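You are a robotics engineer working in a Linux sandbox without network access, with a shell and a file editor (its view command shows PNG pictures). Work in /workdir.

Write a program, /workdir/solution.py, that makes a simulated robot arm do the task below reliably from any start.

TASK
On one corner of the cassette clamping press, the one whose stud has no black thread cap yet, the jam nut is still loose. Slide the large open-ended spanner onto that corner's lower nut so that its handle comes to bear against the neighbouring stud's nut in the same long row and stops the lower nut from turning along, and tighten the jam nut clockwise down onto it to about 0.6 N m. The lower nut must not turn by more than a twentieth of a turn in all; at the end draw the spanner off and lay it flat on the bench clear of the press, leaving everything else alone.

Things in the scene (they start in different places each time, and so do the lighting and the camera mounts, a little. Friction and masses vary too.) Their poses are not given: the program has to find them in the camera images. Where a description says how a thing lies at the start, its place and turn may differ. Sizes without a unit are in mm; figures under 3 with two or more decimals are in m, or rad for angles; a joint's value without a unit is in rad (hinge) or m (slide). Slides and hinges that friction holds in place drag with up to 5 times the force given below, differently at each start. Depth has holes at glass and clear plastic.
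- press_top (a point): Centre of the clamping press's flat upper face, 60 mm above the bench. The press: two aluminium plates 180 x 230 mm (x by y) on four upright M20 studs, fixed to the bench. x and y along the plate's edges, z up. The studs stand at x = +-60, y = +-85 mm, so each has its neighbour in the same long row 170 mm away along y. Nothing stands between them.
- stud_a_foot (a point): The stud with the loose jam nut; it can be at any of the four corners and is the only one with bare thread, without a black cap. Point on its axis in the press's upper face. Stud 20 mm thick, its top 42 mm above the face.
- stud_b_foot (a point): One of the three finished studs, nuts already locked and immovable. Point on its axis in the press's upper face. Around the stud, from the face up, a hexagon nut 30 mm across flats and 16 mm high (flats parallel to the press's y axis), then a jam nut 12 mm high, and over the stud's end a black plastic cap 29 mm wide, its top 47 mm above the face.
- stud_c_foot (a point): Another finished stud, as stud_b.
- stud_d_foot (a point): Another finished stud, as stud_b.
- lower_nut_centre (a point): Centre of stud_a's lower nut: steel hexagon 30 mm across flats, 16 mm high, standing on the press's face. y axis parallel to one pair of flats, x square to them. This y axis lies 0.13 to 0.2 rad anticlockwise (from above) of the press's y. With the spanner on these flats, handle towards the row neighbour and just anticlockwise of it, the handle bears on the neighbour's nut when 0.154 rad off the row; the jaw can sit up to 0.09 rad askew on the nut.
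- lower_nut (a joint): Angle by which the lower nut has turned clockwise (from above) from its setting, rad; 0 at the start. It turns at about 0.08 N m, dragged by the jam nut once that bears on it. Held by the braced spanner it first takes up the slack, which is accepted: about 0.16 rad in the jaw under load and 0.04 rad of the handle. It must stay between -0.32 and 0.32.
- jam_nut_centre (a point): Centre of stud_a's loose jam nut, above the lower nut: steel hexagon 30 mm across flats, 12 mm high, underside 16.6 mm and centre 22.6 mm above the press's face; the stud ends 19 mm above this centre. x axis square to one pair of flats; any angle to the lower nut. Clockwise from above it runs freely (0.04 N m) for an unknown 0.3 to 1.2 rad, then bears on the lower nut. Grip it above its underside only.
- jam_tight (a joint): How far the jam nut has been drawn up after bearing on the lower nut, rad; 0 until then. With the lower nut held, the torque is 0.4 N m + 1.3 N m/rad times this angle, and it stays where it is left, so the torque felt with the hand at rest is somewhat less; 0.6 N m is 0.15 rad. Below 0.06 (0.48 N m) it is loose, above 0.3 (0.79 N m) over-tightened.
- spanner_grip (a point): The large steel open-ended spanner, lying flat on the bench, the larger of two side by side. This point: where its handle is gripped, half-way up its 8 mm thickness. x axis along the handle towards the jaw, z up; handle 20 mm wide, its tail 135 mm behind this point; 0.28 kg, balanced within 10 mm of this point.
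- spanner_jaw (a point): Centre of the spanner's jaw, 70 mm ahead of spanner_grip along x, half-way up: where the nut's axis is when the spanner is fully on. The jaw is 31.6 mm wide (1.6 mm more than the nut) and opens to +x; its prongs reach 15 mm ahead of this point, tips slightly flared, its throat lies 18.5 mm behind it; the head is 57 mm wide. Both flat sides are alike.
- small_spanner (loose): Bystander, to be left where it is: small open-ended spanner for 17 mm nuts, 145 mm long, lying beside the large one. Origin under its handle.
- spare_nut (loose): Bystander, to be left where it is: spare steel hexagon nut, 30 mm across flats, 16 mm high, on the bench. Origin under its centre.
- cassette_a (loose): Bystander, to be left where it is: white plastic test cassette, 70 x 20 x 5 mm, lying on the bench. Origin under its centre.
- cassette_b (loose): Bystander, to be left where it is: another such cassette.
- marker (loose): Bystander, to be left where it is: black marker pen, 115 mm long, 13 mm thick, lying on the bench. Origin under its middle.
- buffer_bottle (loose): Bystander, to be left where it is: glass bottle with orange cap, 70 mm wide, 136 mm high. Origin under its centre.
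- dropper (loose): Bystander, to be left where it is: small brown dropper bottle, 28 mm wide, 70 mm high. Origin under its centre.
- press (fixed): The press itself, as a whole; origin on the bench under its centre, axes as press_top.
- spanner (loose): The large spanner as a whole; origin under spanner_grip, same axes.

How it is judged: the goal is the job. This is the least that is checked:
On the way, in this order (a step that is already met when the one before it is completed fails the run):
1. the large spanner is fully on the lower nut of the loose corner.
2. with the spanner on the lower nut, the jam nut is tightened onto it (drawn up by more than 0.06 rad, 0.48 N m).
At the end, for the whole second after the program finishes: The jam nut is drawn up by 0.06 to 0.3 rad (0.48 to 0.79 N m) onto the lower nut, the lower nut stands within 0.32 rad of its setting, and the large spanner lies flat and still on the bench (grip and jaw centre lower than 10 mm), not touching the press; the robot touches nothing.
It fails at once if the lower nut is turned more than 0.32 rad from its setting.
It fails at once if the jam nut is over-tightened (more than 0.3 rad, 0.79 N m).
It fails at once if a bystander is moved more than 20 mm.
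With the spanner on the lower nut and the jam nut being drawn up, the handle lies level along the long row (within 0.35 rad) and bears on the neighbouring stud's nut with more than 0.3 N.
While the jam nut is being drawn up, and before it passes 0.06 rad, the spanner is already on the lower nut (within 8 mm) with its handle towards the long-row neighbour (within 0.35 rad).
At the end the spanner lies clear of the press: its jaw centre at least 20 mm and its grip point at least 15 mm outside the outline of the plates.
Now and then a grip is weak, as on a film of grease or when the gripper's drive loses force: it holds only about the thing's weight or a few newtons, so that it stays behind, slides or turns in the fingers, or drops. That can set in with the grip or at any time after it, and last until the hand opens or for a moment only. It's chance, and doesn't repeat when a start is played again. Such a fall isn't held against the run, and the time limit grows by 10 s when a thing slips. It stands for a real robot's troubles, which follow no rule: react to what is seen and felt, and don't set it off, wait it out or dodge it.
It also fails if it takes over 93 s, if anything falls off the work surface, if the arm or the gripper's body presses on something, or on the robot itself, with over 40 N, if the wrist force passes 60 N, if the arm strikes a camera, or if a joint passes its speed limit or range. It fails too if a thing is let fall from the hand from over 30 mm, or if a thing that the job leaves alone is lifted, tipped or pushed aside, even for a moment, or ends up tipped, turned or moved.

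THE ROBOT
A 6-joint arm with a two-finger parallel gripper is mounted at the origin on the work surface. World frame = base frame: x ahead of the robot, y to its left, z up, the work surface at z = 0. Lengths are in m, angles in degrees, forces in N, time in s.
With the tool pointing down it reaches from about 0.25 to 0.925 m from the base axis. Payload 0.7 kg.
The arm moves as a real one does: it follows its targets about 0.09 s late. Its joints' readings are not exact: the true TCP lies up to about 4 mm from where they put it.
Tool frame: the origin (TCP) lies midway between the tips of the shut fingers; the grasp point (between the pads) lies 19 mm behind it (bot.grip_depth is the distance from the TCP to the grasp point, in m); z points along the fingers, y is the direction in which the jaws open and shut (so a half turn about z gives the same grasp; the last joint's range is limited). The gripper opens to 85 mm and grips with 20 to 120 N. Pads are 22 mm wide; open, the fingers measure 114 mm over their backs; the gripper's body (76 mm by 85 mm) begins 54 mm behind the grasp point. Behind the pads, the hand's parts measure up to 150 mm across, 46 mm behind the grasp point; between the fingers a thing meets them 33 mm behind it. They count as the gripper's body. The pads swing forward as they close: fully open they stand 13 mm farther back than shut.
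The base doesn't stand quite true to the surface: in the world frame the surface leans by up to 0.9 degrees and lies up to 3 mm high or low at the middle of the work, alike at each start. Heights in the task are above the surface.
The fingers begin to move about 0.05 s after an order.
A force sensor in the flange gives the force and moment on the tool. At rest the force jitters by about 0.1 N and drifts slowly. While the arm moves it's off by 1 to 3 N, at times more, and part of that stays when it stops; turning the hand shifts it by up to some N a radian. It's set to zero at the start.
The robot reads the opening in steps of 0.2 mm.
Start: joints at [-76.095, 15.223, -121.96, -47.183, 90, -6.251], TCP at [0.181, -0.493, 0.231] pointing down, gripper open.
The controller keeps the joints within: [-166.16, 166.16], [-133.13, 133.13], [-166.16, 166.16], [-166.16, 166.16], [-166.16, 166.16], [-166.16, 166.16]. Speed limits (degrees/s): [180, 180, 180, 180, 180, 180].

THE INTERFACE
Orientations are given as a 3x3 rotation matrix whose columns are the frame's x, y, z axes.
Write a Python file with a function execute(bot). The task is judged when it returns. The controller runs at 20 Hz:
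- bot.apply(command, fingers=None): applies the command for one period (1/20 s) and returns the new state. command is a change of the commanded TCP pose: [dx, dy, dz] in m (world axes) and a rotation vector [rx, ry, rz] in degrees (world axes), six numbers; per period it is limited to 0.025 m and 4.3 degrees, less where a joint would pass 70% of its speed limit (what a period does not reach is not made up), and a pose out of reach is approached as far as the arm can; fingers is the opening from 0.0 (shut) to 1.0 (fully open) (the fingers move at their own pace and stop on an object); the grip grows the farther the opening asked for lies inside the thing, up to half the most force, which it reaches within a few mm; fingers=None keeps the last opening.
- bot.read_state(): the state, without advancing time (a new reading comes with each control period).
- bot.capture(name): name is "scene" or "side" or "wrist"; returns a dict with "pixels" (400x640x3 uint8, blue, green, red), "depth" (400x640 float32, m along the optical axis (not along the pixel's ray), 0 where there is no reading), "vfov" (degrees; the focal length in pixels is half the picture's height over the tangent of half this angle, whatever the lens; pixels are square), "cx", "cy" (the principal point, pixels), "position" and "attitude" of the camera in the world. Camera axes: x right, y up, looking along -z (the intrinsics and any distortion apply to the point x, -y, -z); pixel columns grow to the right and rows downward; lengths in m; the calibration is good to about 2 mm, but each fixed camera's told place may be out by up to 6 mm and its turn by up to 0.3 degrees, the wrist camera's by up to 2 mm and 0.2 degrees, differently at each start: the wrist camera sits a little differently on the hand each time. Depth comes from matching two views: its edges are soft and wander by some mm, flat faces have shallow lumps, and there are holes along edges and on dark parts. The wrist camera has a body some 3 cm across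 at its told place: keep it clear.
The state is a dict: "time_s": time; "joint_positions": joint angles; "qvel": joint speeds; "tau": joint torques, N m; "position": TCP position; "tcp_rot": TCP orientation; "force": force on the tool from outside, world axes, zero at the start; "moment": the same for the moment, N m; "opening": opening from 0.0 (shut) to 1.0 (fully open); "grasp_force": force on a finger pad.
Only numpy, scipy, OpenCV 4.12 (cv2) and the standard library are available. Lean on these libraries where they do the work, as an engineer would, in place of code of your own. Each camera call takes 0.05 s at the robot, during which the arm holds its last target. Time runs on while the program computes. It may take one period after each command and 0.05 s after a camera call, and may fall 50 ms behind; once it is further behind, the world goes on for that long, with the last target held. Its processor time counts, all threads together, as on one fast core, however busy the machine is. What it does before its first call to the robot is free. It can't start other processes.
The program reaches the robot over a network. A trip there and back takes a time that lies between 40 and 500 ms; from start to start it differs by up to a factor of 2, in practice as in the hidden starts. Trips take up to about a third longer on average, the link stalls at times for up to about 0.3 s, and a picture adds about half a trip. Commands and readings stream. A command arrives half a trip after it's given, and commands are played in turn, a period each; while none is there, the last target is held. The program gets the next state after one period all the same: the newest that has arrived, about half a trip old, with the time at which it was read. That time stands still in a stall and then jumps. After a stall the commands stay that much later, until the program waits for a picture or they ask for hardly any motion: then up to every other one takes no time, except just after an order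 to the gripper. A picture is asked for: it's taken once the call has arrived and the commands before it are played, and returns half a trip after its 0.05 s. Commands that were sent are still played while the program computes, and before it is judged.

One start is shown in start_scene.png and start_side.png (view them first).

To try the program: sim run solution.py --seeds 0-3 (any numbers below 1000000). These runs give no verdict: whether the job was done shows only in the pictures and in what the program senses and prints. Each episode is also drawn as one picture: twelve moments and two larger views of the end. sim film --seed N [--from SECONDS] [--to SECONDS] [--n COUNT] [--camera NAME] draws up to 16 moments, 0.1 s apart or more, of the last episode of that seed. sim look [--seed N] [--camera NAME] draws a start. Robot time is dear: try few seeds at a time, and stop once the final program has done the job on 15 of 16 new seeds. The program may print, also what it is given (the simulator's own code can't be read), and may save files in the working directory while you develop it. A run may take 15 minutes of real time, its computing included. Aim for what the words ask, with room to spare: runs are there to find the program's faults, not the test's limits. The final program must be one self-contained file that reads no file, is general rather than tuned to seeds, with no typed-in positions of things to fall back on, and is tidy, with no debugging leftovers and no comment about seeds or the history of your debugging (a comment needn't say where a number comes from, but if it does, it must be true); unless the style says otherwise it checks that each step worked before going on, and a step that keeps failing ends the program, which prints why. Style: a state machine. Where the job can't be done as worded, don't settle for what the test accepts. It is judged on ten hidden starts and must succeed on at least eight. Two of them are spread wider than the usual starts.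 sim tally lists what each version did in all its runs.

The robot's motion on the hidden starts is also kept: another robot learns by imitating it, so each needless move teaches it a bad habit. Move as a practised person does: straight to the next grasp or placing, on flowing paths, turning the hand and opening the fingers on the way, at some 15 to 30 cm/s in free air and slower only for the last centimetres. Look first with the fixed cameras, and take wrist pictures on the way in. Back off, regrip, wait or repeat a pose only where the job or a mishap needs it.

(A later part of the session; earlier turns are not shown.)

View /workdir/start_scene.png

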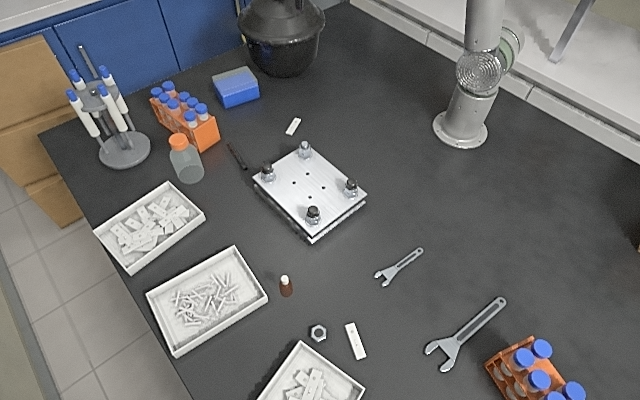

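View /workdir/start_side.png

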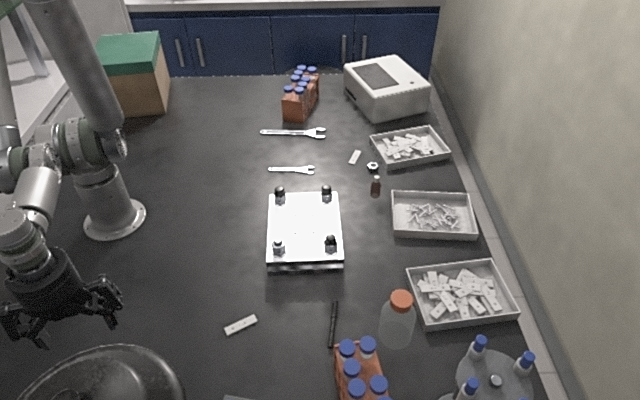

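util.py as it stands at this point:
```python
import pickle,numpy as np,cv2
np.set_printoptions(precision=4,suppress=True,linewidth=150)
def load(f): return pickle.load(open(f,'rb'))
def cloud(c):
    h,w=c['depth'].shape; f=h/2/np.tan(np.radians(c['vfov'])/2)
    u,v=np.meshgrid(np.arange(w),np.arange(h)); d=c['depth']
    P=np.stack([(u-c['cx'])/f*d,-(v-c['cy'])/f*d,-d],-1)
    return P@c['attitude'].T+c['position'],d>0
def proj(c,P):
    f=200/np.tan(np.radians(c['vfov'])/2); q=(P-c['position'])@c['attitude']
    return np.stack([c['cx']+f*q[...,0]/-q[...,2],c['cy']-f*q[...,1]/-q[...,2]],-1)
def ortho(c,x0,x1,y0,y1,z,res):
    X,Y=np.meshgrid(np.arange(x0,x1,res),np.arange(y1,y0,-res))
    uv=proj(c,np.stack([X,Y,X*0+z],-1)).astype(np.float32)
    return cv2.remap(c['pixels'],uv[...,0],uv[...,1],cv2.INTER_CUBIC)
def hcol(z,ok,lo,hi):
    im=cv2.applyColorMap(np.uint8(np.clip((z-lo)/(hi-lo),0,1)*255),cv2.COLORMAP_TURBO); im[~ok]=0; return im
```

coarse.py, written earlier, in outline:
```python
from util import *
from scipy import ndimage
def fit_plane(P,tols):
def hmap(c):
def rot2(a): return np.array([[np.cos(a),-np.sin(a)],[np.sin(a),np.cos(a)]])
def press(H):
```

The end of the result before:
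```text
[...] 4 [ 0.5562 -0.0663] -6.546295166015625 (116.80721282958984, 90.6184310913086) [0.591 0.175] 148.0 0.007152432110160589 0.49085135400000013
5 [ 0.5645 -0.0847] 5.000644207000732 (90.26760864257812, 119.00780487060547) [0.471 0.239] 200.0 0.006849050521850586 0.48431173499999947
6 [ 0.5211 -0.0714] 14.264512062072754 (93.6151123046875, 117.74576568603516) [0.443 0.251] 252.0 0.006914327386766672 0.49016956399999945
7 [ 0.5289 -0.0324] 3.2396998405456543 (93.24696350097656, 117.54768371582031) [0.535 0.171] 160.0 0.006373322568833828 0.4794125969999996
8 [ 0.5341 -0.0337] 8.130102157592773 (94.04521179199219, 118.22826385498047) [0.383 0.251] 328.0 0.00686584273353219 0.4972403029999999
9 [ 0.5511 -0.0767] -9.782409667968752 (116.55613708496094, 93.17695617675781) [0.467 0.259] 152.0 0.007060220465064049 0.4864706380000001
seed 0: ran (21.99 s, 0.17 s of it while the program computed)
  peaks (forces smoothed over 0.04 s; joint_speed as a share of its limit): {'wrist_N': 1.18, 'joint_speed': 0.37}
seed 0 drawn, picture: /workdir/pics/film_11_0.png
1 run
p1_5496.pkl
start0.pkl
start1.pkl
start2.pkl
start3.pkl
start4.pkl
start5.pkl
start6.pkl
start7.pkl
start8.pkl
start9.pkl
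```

```bash
cd /workdir; python3 -c "
from util import *
d=load('data/p1_5496.pkl'); B,O=d['B'],d['O']
def mk(ns,f):
  r=[]
  for n in ns:
    c=d['pics'][n]; P,ok=cloud(c); z=((P-O)@B)[...,2]
    r.append(np.hstack([c['pixels'],hcol(z,ok,*((.05,.11) if n[0]=='p' else (-.005,.015)))]))
  cv2.imwrite(f,np.vstack(r))
mk(['p0b','p1','p2','p3'],'m.png'); mk(['s0','s1','s2','s3'],'m2.png')
for n,c in d['pics'].items():
  if 'k' in c and c['k']:
    L=d['log'][c['k']-1]; tcp=c['position']-L['cR']@[0.0844,-0.0146,-0.1422]
    print(n,(tcp-L['cp'])*1e3,(c['state']['position']-L['cp'])*1e3,c['state']['time_s'],L['time_s'],c['state']['opening'])
for L in d['log'][::5]: print('%.2f'%L['time_s'],np.round((L['position']-L['cp'])*1e3,2),L['force'].round(2),L['moment'].round(3),L['joint_positions'][5].round(1),round(L['opening'],3))
"
```

View /workdir/m.png

View /workdir/m2.png

```text
p0 [-1.7505 -1.6137  0.877 ] [-0.2657 -0.1885  0.5493] 3.1833 3.0333 1.0003747072599531
p0b [-0.1596 -0.2298  0.7644] [ 0.0428 -0.2351  0.6893] 3.625 3.4833 1.0003747072599531
p1 [-0.0631 -0.322  -0.2994] [-0.2344 -0.2385 -0.0725] 5.825 5.675 1.0003747072599531
p2 [-0.3248 -1.2365  0.4654] [-0.1436 -1.3274  0.3384] 6.7167 6.575 1.0003747072599531
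p3 [-0.0437 -0.3621  0.5422] [ 0.0058 -0.5034  0.457 ] 7.6167 7.4667 1.0003747072599531
p4 [-0.1864 -0.5956  0.474 ] [-0.0634 -0.5024  0.4013] 14.7583 14.6167 1.0003747072599531
s0 [-0.376  -0.4129  0.7   ] [-0.1917 -0.253   0.5503] 17.6083 17.4583 1.0003747072599531
s1 [ 0.0422 -0.3029 -0.5525] [-0.1489 -0.3388 -0.5418] 18.8583 18.7083 0.5001873536299766
s2 [-0.0636 -0.3412  0.5631] [ 0.0319 -0.2454  0.5007] 19.7583 19.6083 0.24871194379391098
s3 [-0.063  -0.3406  0.5768] [ 0.0355 -0.2441  0.5091] 20.6583 20.5083 0.0
0.48 [-0.4  -0.42 -0.01] [ 0.03 -0.35 -0.32] [-0.003  0.001 -0.001] -6.3 1.0
0.73 [-11.   -12.25  -0.46] [-1.25 -0.19 -1.11] [-0.019  0.044 -0.005] -6.7 1.0
0.98 [-19.43 -20.67  -0.17] [-1.92 -0.87 -1.38] [-0.018  0.045  0.001] -7.7 1.0
1.23 [-25.31 -26.88  -0.08] [-2.12  0.2  -0.71] [-0.029  0.091 -0.006] -9.2 1.0
1.48 [-29.57 -31.31  -0.1 ] [-2.61  0.32  0.53] [-0.019  0.124 -0.001] -10.5 1.0
1.73 [-31.48 -33.29  -0.02] [-2.53  0.84 -0.37] [-0.02   0.142  0.014] -11.6 1.0
1.98 [-32.82 -31.06   0.34] [-5.32 -1.54 -0.21] [-0.039  0.189  0.018] -12.4 1.0
2.23 [-30.17 -28.38   1.75] [-6.69 -0.41  0.28] [-0.048  0.242  0.042] -13.4 1.0
2.48 [-25.17 -23.12   1.99] [-7.77 -2.75 -1.2 ] [-0.101  0.25   0.046] -14.8 1.0
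2.73 [-17.72 -15.35   2.26] [-6.57 -1.99 -2.24] [-0.106  0.254  0.056] -16.3 1.0
2.98 [-6.55 -5.84  1.31] [-8.05 -3.83 -0.05] [-0.106  0.283  0.068] -17.5 1.0
3.38 [-0.07 -0.2   0.58] [-8.36 -3.91 -0.34] [-0.139  0.285  0.076] -17.8 1.0
3.77 [-0.93 -0.5   2.6 ] [-8.54 -3.95 -0.  ] [-0.144  0.302  0.076] -17.8 1.0
4.03 [-4.26 -1.58  7.85] [-8.15 -1.65  0.3 ] [-0.082  0.27   0.059] -13.7 1.0
4.28 [-5.84 -2.1  11.95] [-6.72 -1.86  1.14] [-0.058  0.26   0.054] -3.1 1.0
4.53 [-7.52 -2.05 13.16] [-4.93  0.44 -0.17] [-0.039  0.183  0.033] 11.7 1.0
4.78 [-7.46 -2.   13.18] [-4.65 -1.43  0.68] [-0.025  0.131  0.02 ] 28.3 1.0
5.03 [-6.57 -1.71 11.19] [-1.1  -0.13  0.08] [-0.007  0.053  0.004] 44.4 1.0
5.28 [-4.76 -1.19  7.26] [-0.17 -0.89 -0.41] [-0.006  0.011 -0.001] 57.8 1.0
5.53 [-2.01 -0.44  1.41] [ 0.94 -0.95  0.92] [-0.022 -0.05  -0.006] 66.0 1.0
5.92 [-0.14  5.68  0.09] [ 1.54 -0.21  0.13] [-0.023 -0.03  -0.003] 67.7 1.0
6.17 [ 1.91 32.43  2.26] [0.42 0.36 1.91] [ 0.049 -0.046  0.014] 65.8 1.0
6.42 [ 0.44 12.25  0.93] [-0.1  -0.38 -0.99] [-0.039 -0.025  0.011] 61.8 1.0
6.82 [-0.17  0.16  0.34] [ 1.3   0.76 -0.32] [ 0.011 -0.037  0.005] 60.7 1.0
7.07 [0.53 8.19 1.03] [0.74 0.49 0.14] [ 0.026 -0.026  0.008] 60.2 1.0
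7.32 [0.18 3.09 0.6 ] [ 1.6  -0.22 -0.18] [-0.032 -0.035 -0.009] 59.3 1.0
7.72 [ 0.   -0.5   0.45] [ 2.3   0.15 -0.4 ] [-0.002 -0.066 -0.007] 59.0 1.0
7.97 [ 0.01 -0.5   0.46] [ 1.28 -0.02 -0.2 ] [-0.017 -0.036  0.002] 58.2 1.0
8.22 [ 0.01 -0.5   0.46] [0.2  0.53 0.39] [ 0.008 -0.019  0.003] 55.5 1.0
8.47 [ 0.01 -0.5   0.46] [ 0.17  0.23 -0.17] [ 0.001 -0.025 -0.004] 51.0 1.0
8.72 [ 0.   -0.5   0.46] [0.05 0.31 0.62] [0.01  0.011 0.004] 45.3 1.0
8.97 [ 0.01 -0.5   0.46] [-1.91 -0.63  0.64] [0.001 0.054 0.007] 38.8 1.0
9.22 [ 0.01 -0.5   0.46] [-2.7  -0.16 -0.55] [0.014 0.084 0.007] 31.7 1.0
9.47 [ 0.   -0.5   0.45] [-2.46 -0.24 -0.2 ] [0.009 0.09  0.007] 24.6 1.0
9.72 [ 0.01 -0.5   0.46] [-4.36  0.03 -0.9 ] [-0.005  0.134  0.023] 17.8 1.0
9.97 [ 0.01 -0.5   0.46] [-5.96 -0.28 -0.86] [-0.033  0.163  0.022] 11.7 1.0
10.22 [ 0.01 -0.5   0.46] [-5.76 -0.42 -0.54] [-0.029  0.193  0.034] 6.8 1.0
10.47 [ 0.06 -0.38  0.46] [-4.77  0.52 -0.31] [-0.001  0.182  0.04 ] 3.3 1.0
10.72 [ 0.09 -0.31  0.46] [-5.47 -0.71  0.7 ] [-0.025  0.195  0.026] 1.8 1.0
10.97 [ 0.22 -0.34  0.56] [-5.62 -0.32  0.11] [-0.025  0.187  0.04 ] 1.7 1.0
11.22 [ 0.34 -0.38  0.66] [-6.1  -0.37 -0.89] [-0.039  0.206  0.043] 1.7 1.0
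11.47 [ 0.37 -0.39  0.68] [-6.2  -0.63 -1.02] [-0.03   0.21   0.037] 1.3 1.0
11.72 [ 0.39 -0.39  0.7 ] [-5.52 -0.95 -0.12] [-0.033  0.186  0.035] -0.1 1.0
11.97 [ 0.4  -0.38  0.7 ] [-5.66 -0.77 -0.83] [-0.05   0.195  0.054] -2.3 1.0
12.22 [ 0.41 -0.37  0.7 ] [-6.71 -1.05 -0.17] [-0.051  0.232  0.055] -5.2 1.0
12.47 [ 0.42 -0.35  0.71] [-6.83 -0.54 -0.09] [-0.057  0.221  0.043] -8.4 1.0
12.72 [ 0.42 -0.34  0.71] [-7.22 -1.68 -0.69] [-0.061  0.244  0.044] -12.0 1.0
12.97 [ 0.04 -0.16  0.4 ] [-6.84 -2.85  0.66] [-0.097  0.247  0.06 ] -15.5 1.0
13.22 [ 0.06 -0.11  0.4 ] [-7.59 -2.78 -0.07] [-0.101  0.261  0.053] -18.9 1.0
13.47 [ 0.06 -0.12  0.4 ] [-8.84 -2.27 -0.1 ] [-0.103  0.303  0.071] -22.0 1.0
13.72 [-0.04 -0.41  0.4 ] [-7.93 -2.91 -0.68] [-0.112  0.269  0.069] -24.4 1.0
13.97 [-0.08 -0.55  0.4 ] [-9.24 -2.96  0.51] [-0.105  0.312  0.078] -26.2 1.0
14.22 [-0.08 -0.55  0.4 ] [-8.44 -3.19 -0.01] [-0.11   0.289  0.068] -26.9 1.0
14.47 [-0.08 -0.55  0.4 ] [-8.45 -3.2   0.02] [-0.107  0.296  0.069] -27.0 1.0
14.86 [ 0.44 -2.78  0.35] [-8.64 -3.23  0.02] [-0.117  0.297  0.072] -27.0 1.0
15.11 [  2.38 -20.2   -2.64] [-8.65 -4.    0.41] [-0.193  0.294  0.076] -27.0 1.0
15.36 [  6.02 -29.93  -1.01] [-7.64 -5.74 -0.99] [-0.182  0.292  0.079] -26.8 1.0
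15.61 [  8.24 -37.5   -0.41] [-6.48 -5.19  0.36] [-0.163  0.268  0.072] -26.2 1.0
15.86 [  9.35 -42.67  -0.44] [-7.37 -4.38 -1.34] [-0.18   0.3    0.088] -24.9 1.0
16.11 [  9.63 -44.36  -0.41] [-8.42 -6.3   1.17] [-0.223  0.315  0.097] -22.9 1.0
16.36 [  9.07 -42.51  -0.33] [-7.19 -8.26 -1.23] [-0.243  0.298  0.105] -20.5 1.0
16.61 [  5.25 -37.88  -0.84] [-8.94 -7.64 -0.97] [-0.256  0.331  0.11 ] -18.0 1.0
16.86 [  3.92 -29.27   2.78] [-7.64 -8.6  -0.02] [-0.268  0.297  0.104] -16.0 1.0
17.11 [  1.48 -17.33   2.87] [-9.04 -7.59  2.14] [-0.287  0.311  0.115] -14.6 1.0
17.36 [-0.11 -2.6   1.1 ] [-9.38 -8.87 -0.65] [-0.287  0.314  0.109] -13.9 1.0
17.76 [-0.24 -0.39 11.13] [-9.92 -8.9  -0.48] [-0.312  0.334  0.118] -13.8 0.959
18.01 [ 3.    0.68 28.57] [-9.18 -7.47 -0.56] [-0.288  0.271  0.097] -13.8 0.544
18.26 [2.18 0.08 6.43] [-9.   -8.55 -0.66] [-0.279  0.303  0.109] -13.8 0.5
18.51 [ 0.89 -0.37 -0.12] [-8.91 -8.29  0.71] [-0.296  0.311  0.11 ] -13.8 0.5
18.91 [-0.18 -0.35 -0.56] [-8.44 -8.33 -0.12] [-0.294  0.284  0.109] -13.8 0.5
19.16 [-0.27 -0.4  -0.58] [-8.73 -8.33 -0.24] [-0.304  0.297  0.12 ] -13.8 0.251
19.41 [-0.01 -0.27  0.36] [-9.13 -8.18 -0.62] [-0.308  0.298  0.118] -13.8 0.249
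19.81 [ 0.03 -0.24  0.5 ] [-8.29 -7.86 -0.54] [-0.276  0.301  0.121] -13.8 0.249
20.06 [ 0.04 -0.24  0.51] [-8.38 -8.1  -0.23] [-0.278  0.306  0.107] -13.8 0.0
20.31 [ 0.04 -0.24  0.51] [-8.83 -7.63 -0.34] [-0.284  0.302  0.114] -13.8 0.0
```

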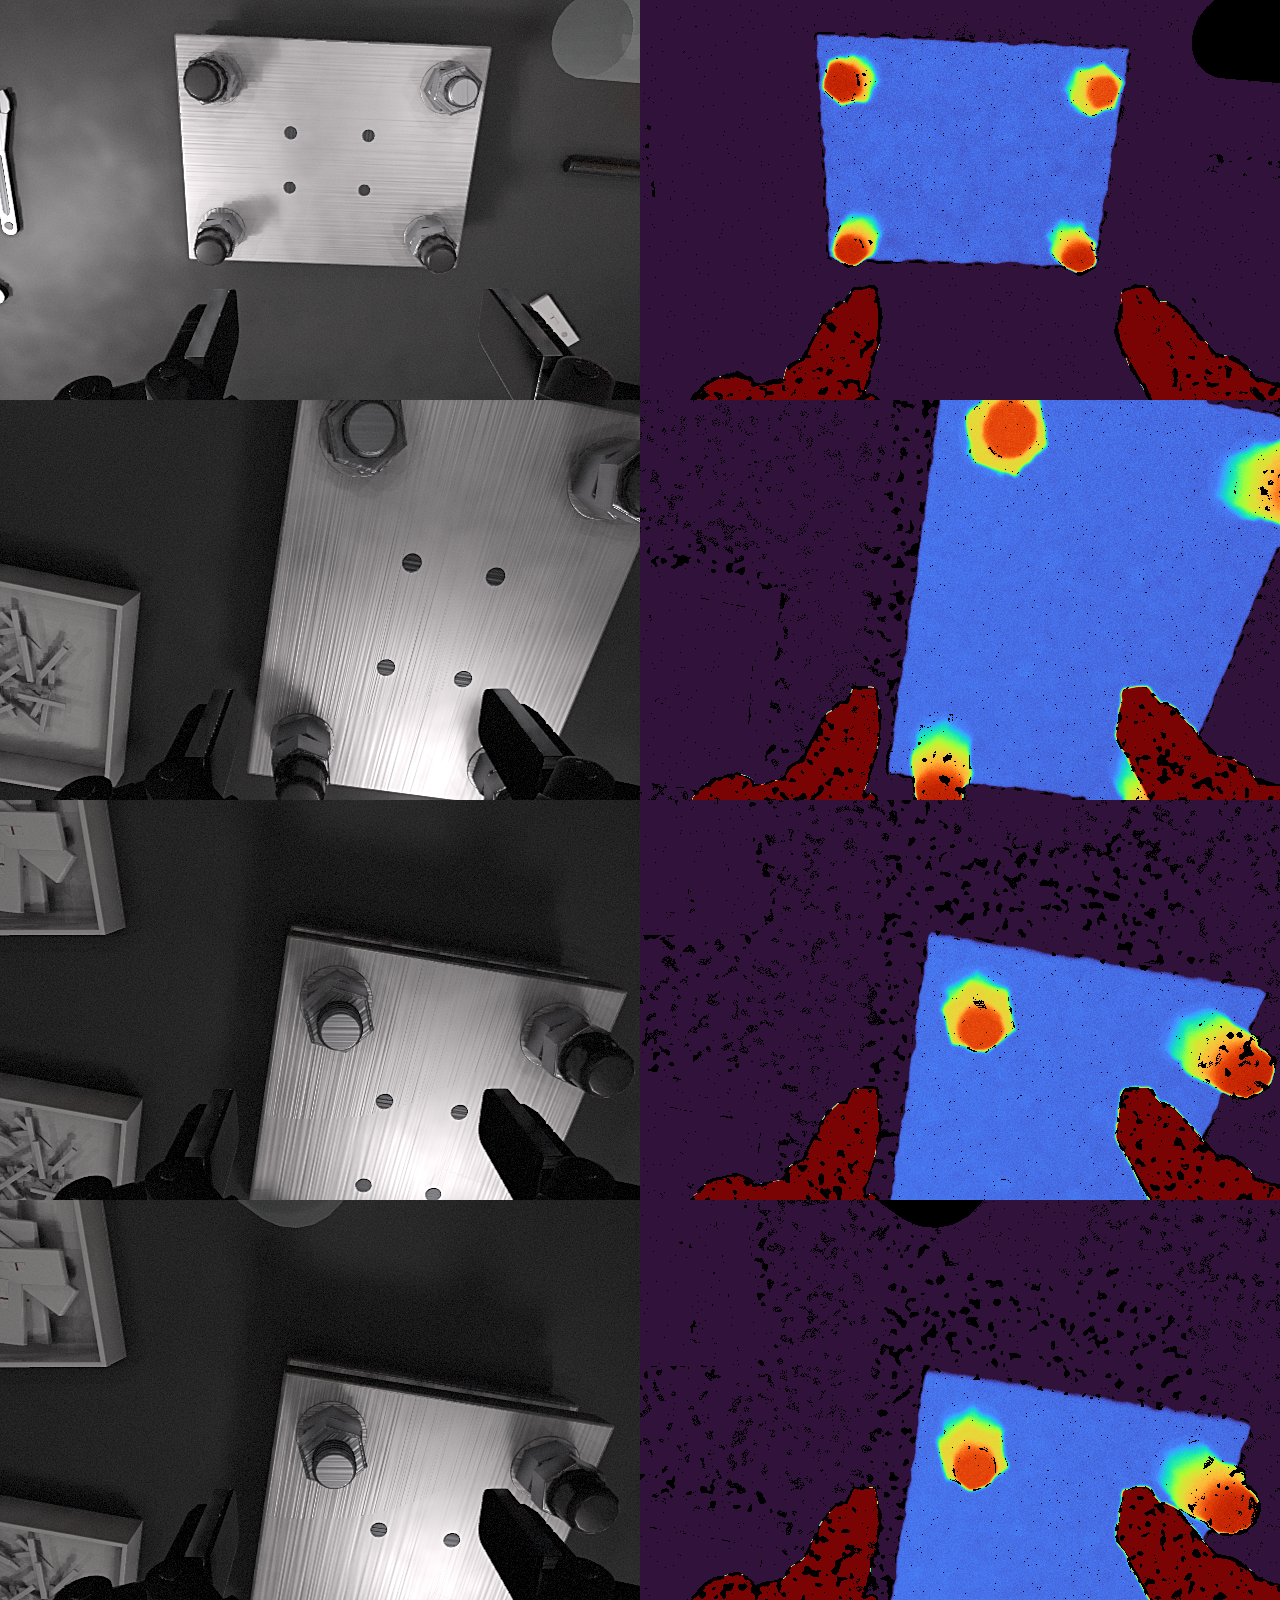

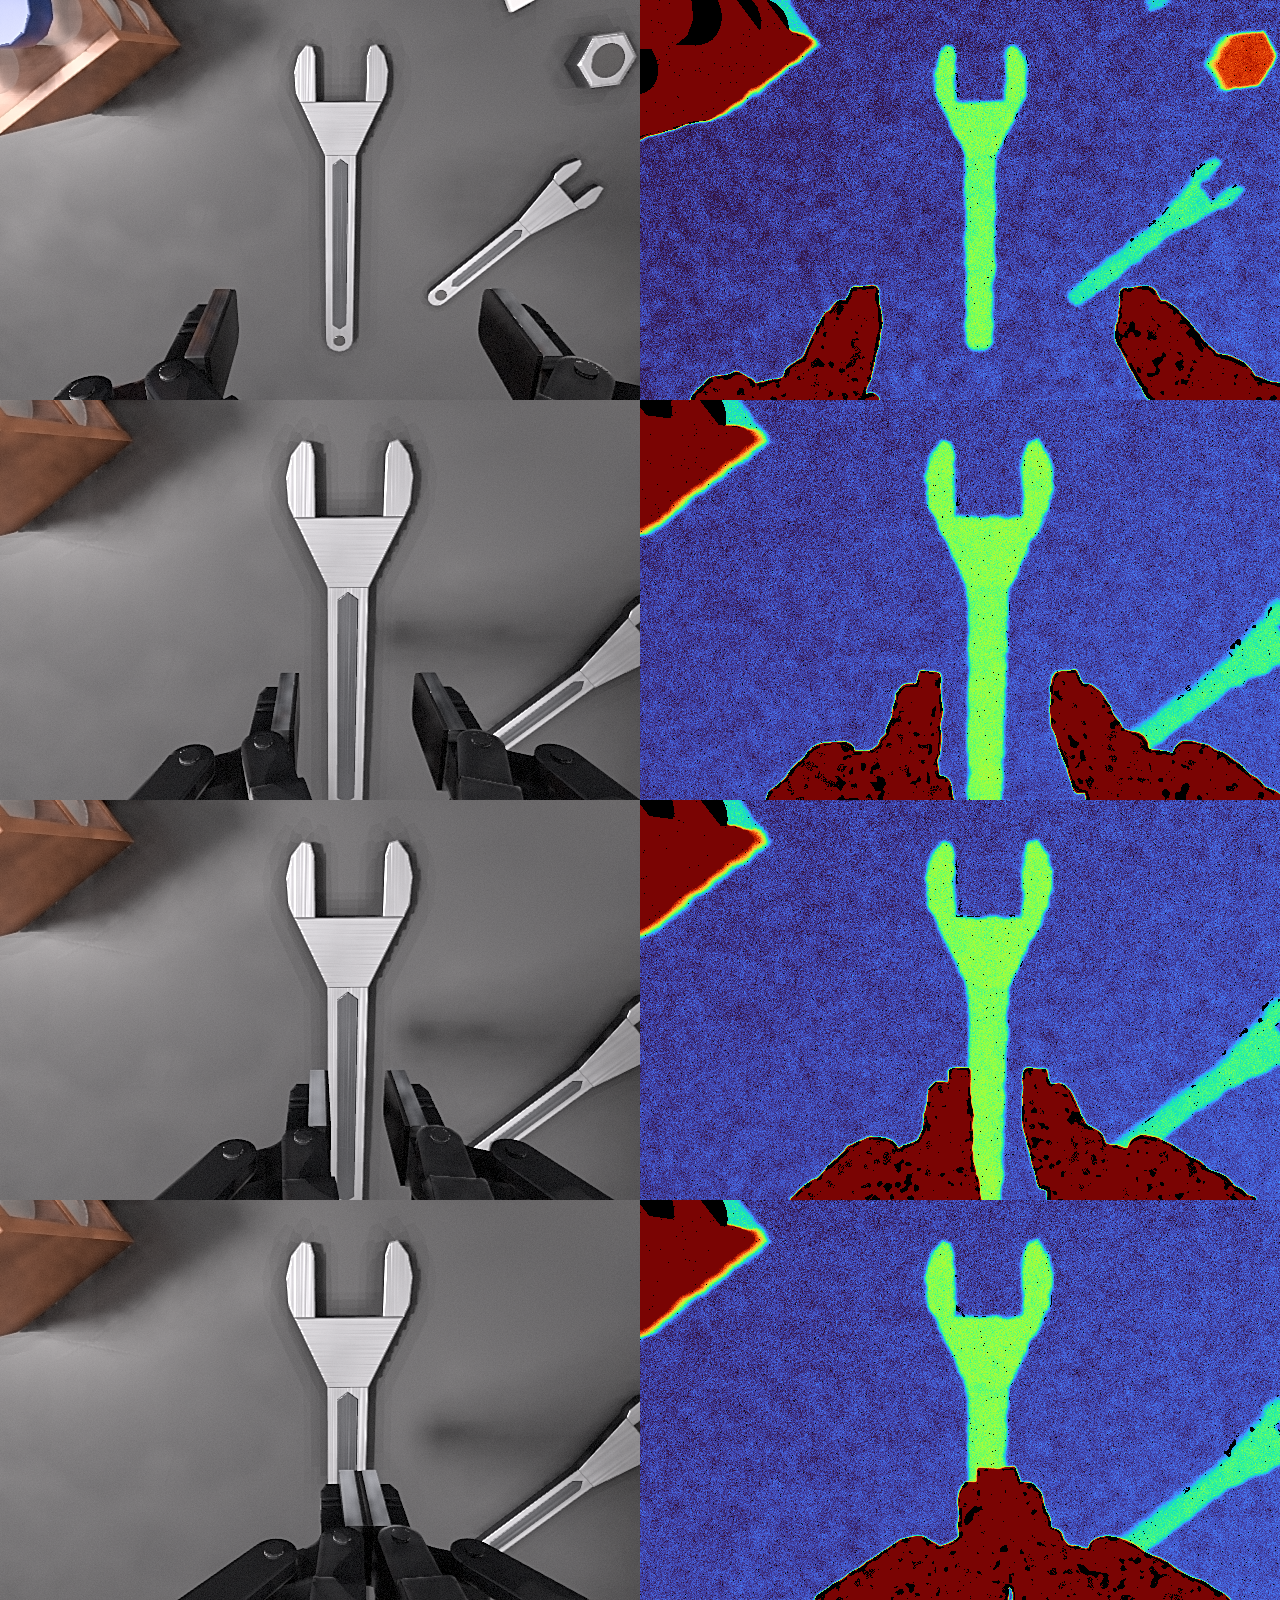

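```bash
cd /workdir; cat > a1.py <<'E'
from util import *
def plot(pts,xr,yr,S=10000):
    im=np.full((int((yr[1]-yr[0])*S),int((xr[1]-xr[0])*S),3),255,np.uint8)
    for v in np.arange(-.2,.2,.005):
        c=(150,150,150) if abs(v/.01-round(v/.01))<.1 else (225,225,225)
        if abs(v)<1e-6:c=(0,0,255)
        cv2.line(im,(int((v-xr[0])*S),0),(int((v-xr[0])*S),5000),c); cv2.line(im,(0,int((v-yr[0])*S)),(5000,int((v-yr[0])*S)),c)
    i=((pts[:,0]-xr[0])*S).astype(int); j=((pts[:,1]-yr[0])*S).astype(int); k=(i>=0)&(j>=0)&(i<im.shape[1])&(j<im.shape[0])
    im[j[k],i[k]]=0; return im
if __name__=='__main__':
  rows=[]
  for i in (0,1,2):
    d=load(f'data/start{i}.pkl'); s=d['state'];c=d['wrist']; P,ok=cloud(c); Q=(P[ok]-s['position'])@s['tcp_rot']
    Q=Q[Q[:,2]<.01]
    rows.append(np.hstack([plot(Q[:,[1,2]],(-.07,.07),(-.06,0),7000),plot(Q[Q[:,2]>-.045][:,[0,2]],(-.02,.02),(-.06,0),7000),cv2.resize(c['pixels'][270:375,170:290],(480,420),interpolation=cv2.INTER_CUBIC)]))
  cv2.imwrite('m.png',np.vstack(rows))
  d=load('data/p1_5496.pkl'); B,O=d['B'],d['O']
  for n,c in d['pics'].items():
    if n in('scene','start'): continue
    P,ok=cloud(c); Q=(P[ok]-O)@B
    from coarse import fit_plane
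    for z in (0,.06):
      m=abs(Q[:,2]-z)<.007
      if m.sum()>20000 : pl=fit_plane(Q[m][::5],(.002,.001,.001)); print(n,z,pl[:2],np.r_[Q[m][:,:2].mean(0),1]@pl)
    m=(Q[:,2]>.094)&(Q[:,2]<.108)&(np.hypot(Q[:,0]-.606,Q[:,1]+.196)<.02)
    if m.sum()>50: print('   stud',Q[m].mean(0),np.median(Q[m][:,2]),m.sum())
  c=dict(d['pics']['s1']); P,ok=cloud(c); Q=(P[ok]-O)@B; z=np.median(Q[(Q[:,2]>.003)&(Q[:,2]<.009),2]); print(z)
  from coarse import rot2
  X,Y=np.meshgrid(np.arange(-.14,.1,.000125),np.arange(-.035,.035,.000125)); W=np.stack([X,Y],-1)@rot2(np.radians(40)).T+[.495,.311]
  r=[]
  for n in('s0','s1'):
    c=d['pics'][n]
    uv=proj(c,np.dstack([W,X*0+z])@B.T+O).astype(np.float32); im=cv2.remap(c['pixels'],uv[...,0],uv[...,1],cv2.INTER_CUBIC)
    P,ok=cloud(c); h=cv2.remap(np.float32(((P-O)@B)[...,2]),uv[...,0],uv[...,1],cv2.INTER_LINEAR)
    im[abs(h-(z-.004))<.0003]=(0,0,255)
    im[::80,::4]=(0,255,0); im[::4,::80]=(0,255,0); r.append(im)
  cv2.imwrite('m2.png',np.vstack(r))
E
python3 a1.py
```

View /workdir/m.png

View /workdir/m2.png

```text
p0 0 [0.0013 0.    ] -0.0026476925740625715
p0 0.06 [0.0016 0.0004] 0.057470459854623936
   stud [ 0.6126 -0.1892  0.0986] 0.09891108369219603 732
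p0b 0 [ 0.0013 -0.    ] -0.0026384358989636893
p0b 0.06 [0.0013 0.0002] 0.057475044721952216
   stud [ 0.6124 -0.1892  0.0985] 0.09891098649909891 764
p1 0 [0.0078 0.0087] -0.0011118867502678768
p1 0.06 [ 0.004  -0.0004] 0.057801461122788195
   stud [ 0.6132 -0.1905  0.0993] 0.0996917529049387 2428
p2 0 [0.0048 0.0014] -0.0015425679350572021
p2 0.06 [ 0.0044 -0.0005] 0.058033838292889876
   stud [ 0.6126 -0.192   0.0992] 0.09969810254183181 1556
p3 0 [0.0049 0.0008] -0.00156883676780787
p3 0.06 [0.0038 0.0001] 0.05809588913591203
   stud [ 0.6127 -0.1923  0.0993] 0.09980059179755459 1410
p4 0 [0.0013 0.0002] -0.0017307726652459896
p4 0.06 [ 0.0008 -0.    ] 0.0582329809867314
   stud [ 0.6137 -0.1906  0.0992] 0.09971297656162025 1557
s0 0 [ 0.0001 -0.0024] -0.003731350618427081
s1 0 [-0.0001 -0.0028] -0.0034941242421018142
s2 0 [-0.0001 -0.0027] -0.0035072853229431793
s3 0 [ 0.     -0.0024] -0.003520427043935284
0.004268793470025049
```

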